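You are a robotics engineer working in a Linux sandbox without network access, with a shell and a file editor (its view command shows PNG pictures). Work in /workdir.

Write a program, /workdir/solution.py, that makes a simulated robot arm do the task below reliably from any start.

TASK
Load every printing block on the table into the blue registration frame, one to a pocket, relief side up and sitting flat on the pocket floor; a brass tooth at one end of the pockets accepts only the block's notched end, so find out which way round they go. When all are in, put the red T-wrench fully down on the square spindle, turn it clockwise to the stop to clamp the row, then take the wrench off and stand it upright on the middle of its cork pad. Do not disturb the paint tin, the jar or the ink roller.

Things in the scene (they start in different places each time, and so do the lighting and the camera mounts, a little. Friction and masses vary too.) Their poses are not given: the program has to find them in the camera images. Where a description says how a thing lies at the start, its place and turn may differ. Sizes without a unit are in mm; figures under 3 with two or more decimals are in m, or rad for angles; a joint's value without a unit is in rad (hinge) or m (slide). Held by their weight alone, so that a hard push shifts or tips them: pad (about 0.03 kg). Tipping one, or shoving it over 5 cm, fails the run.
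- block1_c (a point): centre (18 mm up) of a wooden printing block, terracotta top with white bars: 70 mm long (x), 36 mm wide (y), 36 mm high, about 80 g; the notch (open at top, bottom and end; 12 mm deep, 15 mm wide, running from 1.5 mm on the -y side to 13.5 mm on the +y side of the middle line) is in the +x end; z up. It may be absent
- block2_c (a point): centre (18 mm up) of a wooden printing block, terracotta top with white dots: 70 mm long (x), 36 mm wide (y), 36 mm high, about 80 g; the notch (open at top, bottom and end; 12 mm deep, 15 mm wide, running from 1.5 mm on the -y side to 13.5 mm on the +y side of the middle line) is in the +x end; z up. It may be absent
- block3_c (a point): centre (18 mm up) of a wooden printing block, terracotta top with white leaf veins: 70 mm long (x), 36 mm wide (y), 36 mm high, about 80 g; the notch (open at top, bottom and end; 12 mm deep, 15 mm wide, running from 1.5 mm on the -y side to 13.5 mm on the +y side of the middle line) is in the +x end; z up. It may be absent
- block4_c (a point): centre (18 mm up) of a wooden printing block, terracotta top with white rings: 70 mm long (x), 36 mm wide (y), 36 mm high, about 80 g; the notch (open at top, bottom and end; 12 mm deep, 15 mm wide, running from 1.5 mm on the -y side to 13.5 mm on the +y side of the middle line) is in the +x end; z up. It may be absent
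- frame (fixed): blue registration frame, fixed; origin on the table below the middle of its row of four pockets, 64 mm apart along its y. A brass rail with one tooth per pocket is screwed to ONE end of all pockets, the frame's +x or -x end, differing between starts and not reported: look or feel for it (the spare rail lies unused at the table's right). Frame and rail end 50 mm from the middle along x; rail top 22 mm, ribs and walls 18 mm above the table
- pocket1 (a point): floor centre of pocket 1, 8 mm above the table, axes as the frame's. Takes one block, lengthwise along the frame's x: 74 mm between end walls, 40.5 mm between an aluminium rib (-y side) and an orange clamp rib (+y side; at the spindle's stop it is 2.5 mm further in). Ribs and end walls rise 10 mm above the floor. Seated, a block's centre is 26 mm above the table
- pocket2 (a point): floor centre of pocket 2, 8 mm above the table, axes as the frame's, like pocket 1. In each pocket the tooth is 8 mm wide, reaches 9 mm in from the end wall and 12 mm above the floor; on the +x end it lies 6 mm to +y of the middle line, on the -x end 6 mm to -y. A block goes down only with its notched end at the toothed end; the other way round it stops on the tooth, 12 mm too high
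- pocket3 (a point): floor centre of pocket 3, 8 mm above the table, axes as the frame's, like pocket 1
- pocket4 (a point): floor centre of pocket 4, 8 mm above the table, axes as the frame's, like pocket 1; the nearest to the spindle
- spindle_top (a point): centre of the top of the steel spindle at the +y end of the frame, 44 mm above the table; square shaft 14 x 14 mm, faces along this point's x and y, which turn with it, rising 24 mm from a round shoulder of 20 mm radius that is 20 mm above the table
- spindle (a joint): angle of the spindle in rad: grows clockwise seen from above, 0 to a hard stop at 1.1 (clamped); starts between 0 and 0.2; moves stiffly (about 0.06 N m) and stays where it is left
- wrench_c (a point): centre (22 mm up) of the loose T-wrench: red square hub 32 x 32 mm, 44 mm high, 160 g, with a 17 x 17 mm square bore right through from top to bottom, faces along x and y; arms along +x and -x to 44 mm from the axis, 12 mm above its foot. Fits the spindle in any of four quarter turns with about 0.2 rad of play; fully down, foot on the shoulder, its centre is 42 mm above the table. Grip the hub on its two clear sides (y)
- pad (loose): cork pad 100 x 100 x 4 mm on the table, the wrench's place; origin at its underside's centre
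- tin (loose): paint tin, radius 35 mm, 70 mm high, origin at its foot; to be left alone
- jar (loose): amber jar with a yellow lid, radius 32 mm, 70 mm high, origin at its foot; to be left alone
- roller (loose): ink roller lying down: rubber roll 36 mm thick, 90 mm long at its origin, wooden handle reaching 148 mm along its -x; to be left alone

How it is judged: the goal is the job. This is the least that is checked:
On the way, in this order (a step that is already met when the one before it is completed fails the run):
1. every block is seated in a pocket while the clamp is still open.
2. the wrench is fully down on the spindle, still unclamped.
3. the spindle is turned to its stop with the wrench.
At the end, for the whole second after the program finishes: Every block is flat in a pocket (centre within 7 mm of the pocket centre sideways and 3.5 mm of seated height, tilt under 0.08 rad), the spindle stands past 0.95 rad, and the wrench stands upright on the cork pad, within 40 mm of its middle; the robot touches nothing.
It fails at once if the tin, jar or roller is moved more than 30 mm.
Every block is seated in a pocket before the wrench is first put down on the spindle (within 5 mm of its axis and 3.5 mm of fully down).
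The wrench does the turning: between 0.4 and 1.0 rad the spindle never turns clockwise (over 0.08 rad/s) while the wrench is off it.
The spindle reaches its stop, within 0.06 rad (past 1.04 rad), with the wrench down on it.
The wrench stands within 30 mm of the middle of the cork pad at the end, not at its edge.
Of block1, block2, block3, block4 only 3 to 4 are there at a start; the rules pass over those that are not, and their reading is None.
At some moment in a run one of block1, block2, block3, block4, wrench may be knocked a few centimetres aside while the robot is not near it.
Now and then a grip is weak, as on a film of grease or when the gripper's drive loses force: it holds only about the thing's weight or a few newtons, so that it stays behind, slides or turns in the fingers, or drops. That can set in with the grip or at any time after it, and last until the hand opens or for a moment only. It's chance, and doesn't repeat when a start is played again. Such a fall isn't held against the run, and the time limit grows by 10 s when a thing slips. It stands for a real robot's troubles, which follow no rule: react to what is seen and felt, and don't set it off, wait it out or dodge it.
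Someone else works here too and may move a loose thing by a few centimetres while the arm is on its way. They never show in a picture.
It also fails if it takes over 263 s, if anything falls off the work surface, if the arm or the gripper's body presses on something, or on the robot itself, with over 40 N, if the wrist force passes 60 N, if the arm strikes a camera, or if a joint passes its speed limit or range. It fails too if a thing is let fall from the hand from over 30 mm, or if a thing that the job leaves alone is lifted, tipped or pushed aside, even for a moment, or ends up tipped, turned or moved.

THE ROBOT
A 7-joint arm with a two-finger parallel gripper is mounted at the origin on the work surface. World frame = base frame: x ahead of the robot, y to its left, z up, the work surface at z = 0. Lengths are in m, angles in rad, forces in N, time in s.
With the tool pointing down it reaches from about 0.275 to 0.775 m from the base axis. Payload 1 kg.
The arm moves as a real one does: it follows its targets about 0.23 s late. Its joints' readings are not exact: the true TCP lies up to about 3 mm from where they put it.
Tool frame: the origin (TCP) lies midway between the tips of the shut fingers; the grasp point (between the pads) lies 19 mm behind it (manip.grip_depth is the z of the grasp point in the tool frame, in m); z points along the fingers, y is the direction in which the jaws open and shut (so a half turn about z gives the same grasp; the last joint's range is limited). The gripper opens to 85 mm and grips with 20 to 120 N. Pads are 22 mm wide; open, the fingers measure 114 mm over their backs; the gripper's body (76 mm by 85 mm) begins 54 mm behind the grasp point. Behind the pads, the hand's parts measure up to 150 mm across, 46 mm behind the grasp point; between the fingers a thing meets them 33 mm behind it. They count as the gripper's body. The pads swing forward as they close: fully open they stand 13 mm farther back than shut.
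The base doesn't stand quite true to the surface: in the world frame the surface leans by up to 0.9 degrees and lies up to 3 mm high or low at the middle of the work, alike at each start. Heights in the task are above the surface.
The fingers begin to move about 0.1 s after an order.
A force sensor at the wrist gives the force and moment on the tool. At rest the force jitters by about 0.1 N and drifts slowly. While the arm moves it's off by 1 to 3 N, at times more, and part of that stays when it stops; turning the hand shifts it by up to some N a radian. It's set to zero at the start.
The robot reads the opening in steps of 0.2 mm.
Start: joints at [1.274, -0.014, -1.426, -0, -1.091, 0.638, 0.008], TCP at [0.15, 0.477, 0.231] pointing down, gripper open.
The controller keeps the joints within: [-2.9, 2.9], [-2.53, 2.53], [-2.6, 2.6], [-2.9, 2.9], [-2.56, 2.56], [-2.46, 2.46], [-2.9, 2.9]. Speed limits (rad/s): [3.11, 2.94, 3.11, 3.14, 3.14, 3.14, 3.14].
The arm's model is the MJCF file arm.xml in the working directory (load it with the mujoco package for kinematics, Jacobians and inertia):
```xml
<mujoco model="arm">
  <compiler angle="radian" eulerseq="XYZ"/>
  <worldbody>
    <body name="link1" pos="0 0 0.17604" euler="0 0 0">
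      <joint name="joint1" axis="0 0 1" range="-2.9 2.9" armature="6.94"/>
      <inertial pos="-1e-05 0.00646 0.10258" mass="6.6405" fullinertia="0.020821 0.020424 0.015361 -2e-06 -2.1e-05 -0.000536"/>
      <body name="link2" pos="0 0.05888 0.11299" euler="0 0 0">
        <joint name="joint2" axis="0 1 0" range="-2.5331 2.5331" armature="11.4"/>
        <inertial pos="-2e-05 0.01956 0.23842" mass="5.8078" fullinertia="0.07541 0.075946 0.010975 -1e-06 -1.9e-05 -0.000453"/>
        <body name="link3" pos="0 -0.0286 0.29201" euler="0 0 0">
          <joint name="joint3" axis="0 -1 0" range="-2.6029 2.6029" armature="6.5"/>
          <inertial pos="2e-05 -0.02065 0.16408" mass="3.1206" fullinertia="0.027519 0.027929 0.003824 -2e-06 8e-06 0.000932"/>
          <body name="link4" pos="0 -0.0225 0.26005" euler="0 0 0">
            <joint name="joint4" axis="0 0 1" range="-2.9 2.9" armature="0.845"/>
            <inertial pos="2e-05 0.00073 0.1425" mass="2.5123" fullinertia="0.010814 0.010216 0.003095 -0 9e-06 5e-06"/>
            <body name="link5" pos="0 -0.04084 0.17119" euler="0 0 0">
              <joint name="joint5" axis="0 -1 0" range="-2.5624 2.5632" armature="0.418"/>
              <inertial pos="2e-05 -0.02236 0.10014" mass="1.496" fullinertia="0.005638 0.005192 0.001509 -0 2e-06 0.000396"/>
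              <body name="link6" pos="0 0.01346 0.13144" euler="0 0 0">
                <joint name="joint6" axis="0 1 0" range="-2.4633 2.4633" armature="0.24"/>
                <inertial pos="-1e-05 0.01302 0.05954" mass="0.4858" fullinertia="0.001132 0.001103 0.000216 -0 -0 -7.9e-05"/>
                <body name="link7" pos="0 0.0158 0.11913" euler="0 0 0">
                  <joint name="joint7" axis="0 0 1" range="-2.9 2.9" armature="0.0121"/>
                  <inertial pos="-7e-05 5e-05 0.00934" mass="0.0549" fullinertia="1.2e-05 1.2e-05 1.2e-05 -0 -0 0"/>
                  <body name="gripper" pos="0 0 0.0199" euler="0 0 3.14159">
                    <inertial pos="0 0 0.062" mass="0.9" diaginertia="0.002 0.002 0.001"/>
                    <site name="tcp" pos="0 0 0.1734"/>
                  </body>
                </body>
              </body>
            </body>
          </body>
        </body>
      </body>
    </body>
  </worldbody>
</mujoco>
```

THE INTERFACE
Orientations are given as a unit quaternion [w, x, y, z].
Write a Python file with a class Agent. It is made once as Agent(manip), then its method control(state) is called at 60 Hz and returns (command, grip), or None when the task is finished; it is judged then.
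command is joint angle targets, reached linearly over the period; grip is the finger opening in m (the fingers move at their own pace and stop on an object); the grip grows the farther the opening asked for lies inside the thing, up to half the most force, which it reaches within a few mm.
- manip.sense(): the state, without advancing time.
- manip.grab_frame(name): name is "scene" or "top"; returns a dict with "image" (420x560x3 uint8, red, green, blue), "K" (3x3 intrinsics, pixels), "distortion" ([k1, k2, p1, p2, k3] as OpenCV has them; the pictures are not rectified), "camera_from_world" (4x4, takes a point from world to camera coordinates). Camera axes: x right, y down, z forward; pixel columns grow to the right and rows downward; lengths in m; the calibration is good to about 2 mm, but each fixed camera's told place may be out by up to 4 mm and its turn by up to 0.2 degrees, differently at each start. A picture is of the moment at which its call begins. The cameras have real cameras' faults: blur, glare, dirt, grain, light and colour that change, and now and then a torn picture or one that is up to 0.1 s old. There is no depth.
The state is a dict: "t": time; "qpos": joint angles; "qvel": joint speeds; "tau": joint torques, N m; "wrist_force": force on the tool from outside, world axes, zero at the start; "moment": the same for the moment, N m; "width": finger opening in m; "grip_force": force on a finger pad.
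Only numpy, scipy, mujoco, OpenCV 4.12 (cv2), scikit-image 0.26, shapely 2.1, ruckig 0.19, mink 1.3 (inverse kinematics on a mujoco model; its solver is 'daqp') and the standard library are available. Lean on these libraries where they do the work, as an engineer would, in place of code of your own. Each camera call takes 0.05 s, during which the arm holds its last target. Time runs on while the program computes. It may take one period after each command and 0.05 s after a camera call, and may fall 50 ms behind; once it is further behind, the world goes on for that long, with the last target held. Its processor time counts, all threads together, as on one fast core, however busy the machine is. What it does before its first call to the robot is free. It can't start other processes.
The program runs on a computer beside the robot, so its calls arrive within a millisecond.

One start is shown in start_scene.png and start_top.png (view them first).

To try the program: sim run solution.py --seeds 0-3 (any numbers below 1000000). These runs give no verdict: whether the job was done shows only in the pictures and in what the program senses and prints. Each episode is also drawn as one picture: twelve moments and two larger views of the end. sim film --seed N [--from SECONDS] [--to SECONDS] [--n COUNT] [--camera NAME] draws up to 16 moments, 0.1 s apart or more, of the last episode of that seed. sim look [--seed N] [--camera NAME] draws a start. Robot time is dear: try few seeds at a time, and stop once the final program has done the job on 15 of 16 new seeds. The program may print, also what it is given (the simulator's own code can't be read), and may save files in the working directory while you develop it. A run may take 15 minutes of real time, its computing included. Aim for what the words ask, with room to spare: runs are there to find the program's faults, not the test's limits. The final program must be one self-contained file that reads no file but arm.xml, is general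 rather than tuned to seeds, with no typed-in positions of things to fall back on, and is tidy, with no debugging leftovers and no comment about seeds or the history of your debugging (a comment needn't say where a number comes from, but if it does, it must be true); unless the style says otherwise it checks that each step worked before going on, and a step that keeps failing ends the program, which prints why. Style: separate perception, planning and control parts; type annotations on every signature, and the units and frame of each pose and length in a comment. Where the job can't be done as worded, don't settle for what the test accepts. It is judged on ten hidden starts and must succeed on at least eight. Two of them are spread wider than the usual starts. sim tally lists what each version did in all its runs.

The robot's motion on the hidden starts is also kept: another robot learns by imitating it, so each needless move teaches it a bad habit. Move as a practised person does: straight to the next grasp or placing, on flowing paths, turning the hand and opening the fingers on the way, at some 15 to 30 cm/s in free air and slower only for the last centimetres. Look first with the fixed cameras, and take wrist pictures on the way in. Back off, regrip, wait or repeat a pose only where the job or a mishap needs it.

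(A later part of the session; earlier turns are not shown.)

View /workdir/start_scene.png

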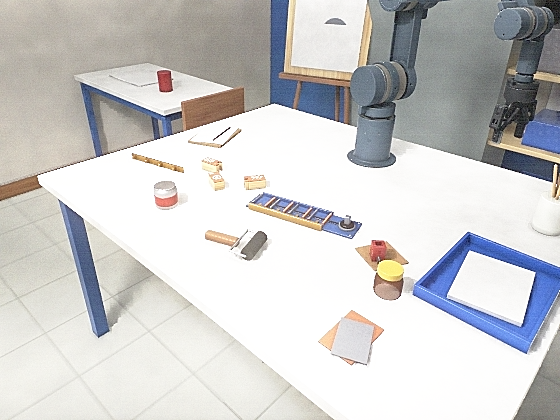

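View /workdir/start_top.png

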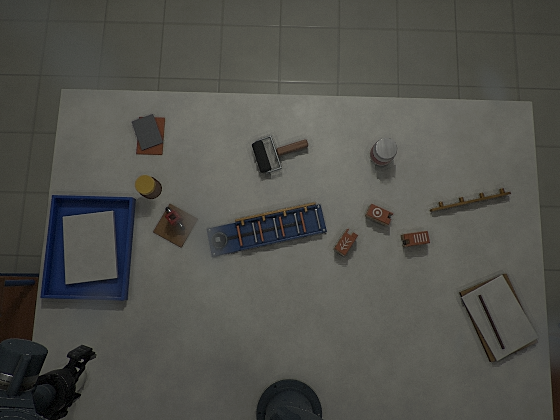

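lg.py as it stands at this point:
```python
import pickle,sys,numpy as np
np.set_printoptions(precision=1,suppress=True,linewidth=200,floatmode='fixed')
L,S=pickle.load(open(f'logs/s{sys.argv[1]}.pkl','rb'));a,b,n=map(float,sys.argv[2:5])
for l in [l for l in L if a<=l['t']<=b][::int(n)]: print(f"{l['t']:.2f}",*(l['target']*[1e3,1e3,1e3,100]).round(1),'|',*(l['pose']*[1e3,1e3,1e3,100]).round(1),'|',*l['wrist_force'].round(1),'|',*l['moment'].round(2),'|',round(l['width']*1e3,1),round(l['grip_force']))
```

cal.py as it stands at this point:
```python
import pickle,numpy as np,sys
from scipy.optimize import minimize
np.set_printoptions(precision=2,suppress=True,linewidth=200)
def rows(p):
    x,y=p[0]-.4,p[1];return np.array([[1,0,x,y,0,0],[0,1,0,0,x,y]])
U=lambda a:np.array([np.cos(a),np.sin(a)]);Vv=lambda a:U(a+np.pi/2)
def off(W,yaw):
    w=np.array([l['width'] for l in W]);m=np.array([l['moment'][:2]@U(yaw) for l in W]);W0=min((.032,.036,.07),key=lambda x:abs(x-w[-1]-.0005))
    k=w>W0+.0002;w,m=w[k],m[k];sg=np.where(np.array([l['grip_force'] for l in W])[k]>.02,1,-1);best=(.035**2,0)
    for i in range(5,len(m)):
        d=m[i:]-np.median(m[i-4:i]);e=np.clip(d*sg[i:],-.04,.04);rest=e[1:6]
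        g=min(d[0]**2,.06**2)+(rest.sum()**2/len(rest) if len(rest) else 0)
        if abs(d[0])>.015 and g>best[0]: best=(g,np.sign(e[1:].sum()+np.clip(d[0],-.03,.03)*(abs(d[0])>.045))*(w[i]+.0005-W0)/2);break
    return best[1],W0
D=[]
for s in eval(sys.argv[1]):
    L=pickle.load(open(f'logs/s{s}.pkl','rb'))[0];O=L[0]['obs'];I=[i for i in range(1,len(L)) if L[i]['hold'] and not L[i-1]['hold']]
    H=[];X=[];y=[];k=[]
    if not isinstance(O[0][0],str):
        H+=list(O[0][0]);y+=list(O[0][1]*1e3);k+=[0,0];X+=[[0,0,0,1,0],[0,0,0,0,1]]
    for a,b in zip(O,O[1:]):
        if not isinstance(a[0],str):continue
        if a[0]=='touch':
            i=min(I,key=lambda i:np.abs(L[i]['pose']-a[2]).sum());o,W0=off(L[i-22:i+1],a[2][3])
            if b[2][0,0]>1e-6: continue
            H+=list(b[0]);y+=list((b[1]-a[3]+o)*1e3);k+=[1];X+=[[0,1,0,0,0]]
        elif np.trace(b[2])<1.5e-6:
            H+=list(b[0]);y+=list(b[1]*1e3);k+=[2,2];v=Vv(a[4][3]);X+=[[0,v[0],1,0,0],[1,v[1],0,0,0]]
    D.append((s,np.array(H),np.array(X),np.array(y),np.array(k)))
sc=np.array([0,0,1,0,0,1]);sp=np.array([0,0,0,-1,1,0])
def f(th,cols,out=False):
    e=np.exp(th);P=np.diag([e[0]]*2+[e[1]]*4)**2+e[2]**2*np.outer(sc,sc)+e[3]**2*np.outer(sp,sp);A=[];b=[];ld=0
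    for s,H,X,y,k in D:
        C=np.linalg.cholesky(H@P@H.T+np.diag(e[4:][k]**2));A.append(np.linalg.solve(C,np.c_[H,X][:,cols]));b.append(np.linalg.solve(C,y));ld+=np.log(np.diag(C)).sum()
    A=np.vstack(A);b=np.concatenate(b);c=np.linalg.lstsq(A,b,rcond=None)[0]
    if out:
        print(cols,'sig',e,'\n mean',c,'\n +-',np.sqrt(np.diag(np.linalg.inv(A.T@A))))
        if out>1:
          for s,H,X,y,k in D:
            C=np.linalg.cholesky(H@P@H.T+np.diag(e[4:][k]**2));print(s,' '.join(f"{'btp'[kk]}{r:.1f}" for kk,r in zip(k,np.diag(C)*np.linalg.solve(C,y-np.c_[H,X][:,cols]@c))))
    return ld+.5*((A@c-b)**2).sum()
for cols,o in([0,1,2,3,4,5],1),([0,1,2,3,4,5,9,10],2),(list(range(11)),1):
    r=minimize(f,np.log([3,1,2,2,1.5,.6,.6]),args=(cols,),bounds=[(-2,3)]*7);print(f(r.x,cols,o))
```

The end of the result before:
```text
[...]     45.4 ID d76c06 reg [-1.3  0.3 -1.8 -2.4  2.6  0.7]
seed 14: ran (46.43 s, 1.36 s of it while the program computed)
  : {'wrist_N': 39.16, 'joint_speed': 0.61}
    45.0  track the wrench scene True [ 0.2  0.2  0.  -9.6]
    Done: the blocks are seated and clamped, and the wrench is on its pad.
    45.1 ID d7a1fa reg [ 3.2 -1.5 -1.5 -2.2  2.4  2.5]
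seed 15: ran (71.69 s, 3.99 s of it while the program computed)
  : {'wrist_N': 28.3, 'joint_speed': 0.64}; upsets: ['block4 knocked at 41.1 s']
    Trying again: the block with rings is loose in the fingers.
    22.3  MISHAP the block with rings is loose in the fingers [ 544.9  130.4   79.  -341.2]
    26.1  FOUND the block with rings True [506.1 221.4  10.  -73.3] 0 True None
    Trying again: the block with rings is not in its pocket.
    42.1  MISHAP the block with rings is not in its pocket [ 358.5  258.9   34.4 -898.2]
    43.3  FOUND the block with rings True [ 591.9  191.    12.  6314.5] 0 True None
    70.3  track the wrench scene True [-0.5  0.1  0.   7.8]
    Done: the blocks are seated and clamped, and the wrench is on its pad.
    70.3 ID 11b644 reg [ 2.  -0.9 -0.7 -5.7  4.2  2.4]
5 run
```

```bash
cd /workdir; cat > sh.py <<'E'
import pickle,u,cv2,numpy as np,sys
ims=[]
for s,a,b,x,y in eval(sys.argv[1]):
  last=None
  for t,n,f in pickle.load(open(f'logs/s{s}.pkl','rb'))[1]:
    if a<t<b and (t,n)!=last:
        last=t,n;c=u.proj(f,np.array([x,y,.02]));im=cv2.resize(cv2.getRectSubPix(f['image'],(120,90),tuple(map(float,c.round()))),None,fx=3,fy=3,interpolation=cv2.INTER_CUBIC);im=cv2.convertScaleAbs(im,alpha=220/np.percentile(im,97));cv2.putText(im,f'{s}: {t:.1f}',(5,20),0,.6,(255,0,0));ims.append(im)
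ims+=[ims[0]*0]*(-len(ims)%4);u.save('a.png',np.vstack([np.hstack(ims[i:i+4]) for i in range(0,len(ims),4)]))
E
python sh.py "[(12,12,22.5,.6,.06),(15,25,44,.55,.18),(3,32,35.5,.43,.4)]"; python - <<'E'
import pickle,numpy as np
for s in (3,4,5,11,13,14,15):
    L=pickle.load(open(f'logs/s{s}.pkl','rb'))[0];F=np.array([np.linalg.norm(l['wrist_force']) for l in L]);o=[]
    for _ in range(3):
        i=F.argmax();o.append((round(L[i]['t'],1),int(F[i]),int(L[i]['pose'][2]*1e3),int(L[i]['width']*1e3)));F[max(i-60,0):i+60]=0
    print(s,o)
E
python lg.py 12 9.3 15 8; OMP_NUM_THREADS=1 python cal.py "[3,4,5,6,7,8,9,10,11,13,14,15]" | sed -n 5,20p
```

View /workdir/a.png

```text
3 [(45.0, 30, 39, 31), (5.5, 27, 18, 34), (28.5, 25, 18, 34)]
4 [(36.6, 46, 13, 69), (15.8, 29, 18, 34), (13.5, 27, 18, 35)]
5 [(5.9, 28, 18, 34), (18.8, 27, 13, 69), (12.4, 26, 18, 34)]
11 [(21.5, 35, 13, 68), (6.7, 27, 18, 34), (37.6, 24, 22, 31)]
13 [(28.1, 33, 13, 68), (5.8, 28, 18, 34), (40.9, 27, 38, 31)]
14 [(28.0, 38, 13, 68), (20.9, 25, 18, 34), (13.6, 23, 18, 34)]
15 [(20.5, 29, 18, 34), (13.4, 25, 18, 34), (69.2, 24, 22, 31)]
9.30 512.5 -291.9 70.0 104.8 | 508.0 -289.3 28.0 104.8 | -0.5 0.8 -1.8 | 0.01 0.04 -0.0 | 39.4 0
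9.43 512.6 -291.9 75.9 104.8 | 512.0 -291.5 52.5 104.8 | -1.3 0.0 0.3 | -0.0 -0.01 0.0 | 54.0 0
9.62 512.5 -291.9 75.6 104.8 | 514.3 -292.6 72.6 104.9 | 0.6 0.0 0.6 | -0.01 -0.0 0.0 | 54.0 0
9.75 510.1 -290.9 67.4 103.8 | 512.8 -291.8 74.0 104.8 | -0.2 0.3 0.0 | 0.0 0.01 0.01 | 54.0 0
9.88 509.4 -290.6 55.7 103.6 | 512.5 -291.6 73.7 104.4 | -0.6 -0.2 0.8 | 0.0 -0.0 0.0 | 54.0 0
10.02 509.4 -290.6 40.5 103.6 | 511.3 -291.0 67.6 104.0 | -0.8 -0.1 0.8 | -0.0 0.01 -0.0 | 54.0 0
10.15 509.4 -290.6 25.0 103.6 | 511.2 -291.0 55.8 103.8 | -0.9 0.5 0.7 | 0.0 0.0 -0.0 | 54.0 0
10.28 509.4 -290.6 18.1 103.6 | 510.1 -290.4 38.5 103.7 | -0.1 0.0 -1.3 | -0.01 -0.0 -0.0 | 54.0 0
10.47 509.4 -290.6 18.0 103.6 | 508.6 -289.7 21.8 103.7 | 0.0 0.5 -0.3 | -0.0 0.01 0.0 | 54.0 0
10.60 509.4 -290.6 18.0 103.6 | 509.4 -290.2 19.4 103.7 | -0.4 0.1 0.1 | -0.01 0.0 -0.0 | 51.5 0
10.73 509.4 -290.6 18.0 103.6 | 510.0 -290.5 19.2 103.7 | -0.2 -0.1 0.2 | 0.0 -0.0 0.01 | 43.4 0
10.87 509.4 -290.6 18.0 103.6 | 509.8 -290.4 18.8 103.7 | -3.2 2.2 10.4 | 0.3 0.4 0.02 | 35.5 16
11.00 509.4 -290.6 22.5 103.6 | 509.9 -290.5 18.9 103.7 | -4.2 1.9 20.2 | 0.41 0.75 0.01 | 35.1 44
11.13 509.4 -290.6 41.6 103.6 | 510.0 -290.5 18.9 103.7 | -5.0 2.6 25.5 | 0.53 0.87 0.02 | 34.6 60
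11.27 509.5 -290.3 64.2 103.5 | 507.0 -288.8 21.8 103.7 | -0.7 0.6 -1.8 | -0.01 0.01 0.0 | 34.6 60
11.40 512.1 -282.5 74.3 101.3 | 506.8 -288.6 41.5 103.6 | -1.5 1.8 -2.1 | -0.0 0.0 0.01 | 34.6 60
11.53 519.3 -260.8 74.8 95.1 | 511.3 -289.7 64.4 102.0 | 0.1 -1.1 0.9 | -0.08 0.01 -0.0 | 34.6 60
11.67 530.4 -227.4 74.8 85.6 | 516.5 -278.2 73.8 98.0 | -0.4 -0.4 -0.1 | -0.05 0.05 0.01 | 34.6 60
11.80 542.2 -191.9 74.8 75.6 | 526.3 -254.2 78.0 91.2 | -1.1 -0.1 -1.7 | -0.05 0.0 0.0 | 34.6 60
11.93 553.9 -156.5 74.8 65.5 | 535.9 -221.3 78.3 82.4 | -0.3 0.9 -0.9 | -0.0 0.03 0.01 | 34.6 60
12.07 565.7 -121.1 74.8 55.4 | 547.6 -186.5 78.4 72.9 | 0.5 -0.3 0.9 | -0.01 0.0 0.0 | 34.6 60
12.20 577.4 -85.6 74.8 45.4 | 558.5 -150.7 78.4 63.0 | -0.3 0.7 -0.8 | -0.01 -0.01 0.0 | 34.6 60
12.33 589.2 -50.2 74.8 35.3 | 568.8 -114.7 79.0 52.9 | -0.4 -0.4 -1.1 | -0.01 0.02 0.01 | 34.6 60
12.47 600.9 -14.7 74.8 25.2 | 580.8 -79.1 79.7 42.9 | -0.1 0.9 -0.9 | -0.01 -0.01 0.01 | 34.6 60
12.60 611.6 17.5 74.8 16.1 | 592.5 -43.4 79.7 32.8 | -1.5 1.2 0.6 | -0.01 0.01 0.01 | 34.6 60
12.73 618.1 37.1 74.8 10.5 | 603.8 -8.9 79.8 23.3 | -1.0 1.0 -0.3 | 0.01 -0.01 0.01 | 34.6 60
12.87 620.1 43.0 70.3 8.8 | 612.9 19.1 79.8 15.8 | 0.3 0.4 0.6 | 0.05 -0.02 0.01 | 34.6 60
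13.00 620.1 43.2 55.3 8.8 | 618.4 35.6 78.3 11.4 | 0.4 0.8 -0.9 | 0.05 -0.02 0.01 | 34.6 60
13.13 620.1 43.2 45.0 8.8 | 620.1 40.8 70.5 9.5 | -0.7 0.9 -0.8 | 0.01 0.03 0.02 | 34.6 60
13.27 620.1 43.2 42.9 8.8 | 622.4 42.1 58.0 8.8 | 0.5 -0.2 -1.1 | -0.0 -0.02 0.0 | 34.6 60
13.40 620.1 43.2 41.2 8.8 | 620.0 42.5 47.6 8.7 | -0.3 0.6 -1.4 | -0.01 0.02 0.01 | 34.6 60
13.53 620.1 43.2 39.4 8.8 | 620.1 42.9 43.8 8.7 | -0.2 -0.1 -0.7 | -0.01 -0.01 0.01 | 34.6 60
13.67 620.1 43.2 37.7 8.8 | 620.5 43.1 41.8 8.7 | -0.4 -0.1 -0.8 | 0.01 -0.01 0.01 | 34.6 60
13.80 620.1 43.2 36.0 8.8 | 620.4 43.1 39.6 8.7 | -0.4 0.1 -0.6 | -0.0 0.0 0.01 | 34.6 60
13.93 620.1 43.2 34.2 8.8 | 620.2 43.2 37.5 8.8 | 0.0 0.6 -0.1 | -0.01 0.0 0.01 | 34.6 60
14.07 620.1 43.2 32.0 8.8 | 620.2 43.2 35.7 8.8 | 0.2 0.3 -0.7 | 0.0 -0.0 0.0 | 34.6 60
14.20 620.1 43.2 29.1 8.8 | 620.2 43.2 33.8 8.8 | 0.2 0.4 -0.7 | 0.0 0.01 0.01 | 34.6 60
14.33 620.1 43.2 26.3 8.8 | 620.2 43.2 31.3 8.8 | -0.4 0.1 -0.7 | -0.01 0.0 0.0 | 34.6 60
14.47 620.1 43.2 26.0 8.8 | 620.1 43.2 28.4 8.8 | 0.1 0.5 -0.2 | -0.01 -0.01 0.01 | 34.6 60
14.60 620.1 43.2 26.5 8.8 | 619.9 43.1 27.1 8.8 | -3.5 0.1 13.5 | -0.03 0.49 0.01 | 34.6 62
14.78 620.1 43.2 26.9 8.8 | 620.3 43.2 26.5 8.8 | -0.5 -0.1 -0.0 | -0.01 0.01 0.01 | 45.9 0
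14.92 620.1 43.2 36.6 8.8 | 620.3 43.2 26.5 8.8 | -0.2 -0.0 0.2 | -0.0 -0.0 0.01 | 45.9 0
[0, 1, 2, 3, 4, 5, 9, 10] sig [2.12 0.44 1.34 1.64 0.98 0.87 0.4 ] 
 mean [ 1.55  1.05 -0.92 -3.39  5.07  2.03 -1.26  0.82] 
 +- [0.64 0.63 0.93 0.66 0.93 0.57 0.59 0.56]
3 b0.6 b2.3 t-1.0 p-0.0 p1.1 t0.1 p-0.7 p0.2 t0.1 t0.7 p-1.0 p-0.1
4 b3.4 b-0.8 t0.8 p-0.1 p0.7 t0.2 t0.5 p1.8 p0.8 t3.1 p1.3 p-1.0 t0.1
5 b1.3 b-1.9 t0.4 p-0.5 p0.6 t-0.6 p-0.3 p0.4 t-0.6 p0.2 p0.2 t0.3
6 b-0.5 b2.7 t-1.2 p0.9 p-0.5 t-0.5 p1.1 p-0.5 t0.0 p-0.2 p-0.2 t-0.3 p0.7 p-0.5 t-0.0
7 b-0.5 b2.7 t0.5 p-0.3 p-0.7 t0.4 p0.2 p0.1 t-0.1 p0.2 p2.0 t-0.2 p-0.9 p-1.5 t1.1
8 b-2.5 b0.7 t-1.4 p0.1 p2.9 t0.5 p0.5 p0.3 t1.3 p0.8 p-0.0 t-0.0 p0.0 p0.3 t-0.1
9 b-7.0 b-2.4 t0.3 p-0.4 p-0.7 t-0.5 p0.3 p0.5 t-0.9 p0.3 p0.5 t1.3
10 b-2.8 b-0.6 t-2.8 p0.3 p0.4 t0.1 p0.6 p-0.1 t-0.6 p0.4 p0.0 t0.4 p-0.5 p0.1 t0.6
11 t-3.1 p0.1 p1.5 t1.0 p0.8 p0.2 t0.7 p1.0 p-0.5 t1.0
13 b-1.5 b-0.7 t-0.3 p-0.6 p-1.0 t-0.0 p0.1 p-0.4 t-0.4 t2.5 p-0.5 p-0.3 t0.6
14 b3.6 b-2.0 t-0.9 p0.1 p-0.5 t-1.6 p-0.4 p-0.0 t0.2 p-1.1 p-0.3 t0.3 p0.3 p-0.2 t1.0
15 b1.8 b-2.0 t-0.8 p-1.1 p-1.4 t1.4 p-2.0 p0.1 t-1.2 t0.5
74.08442182305198
```

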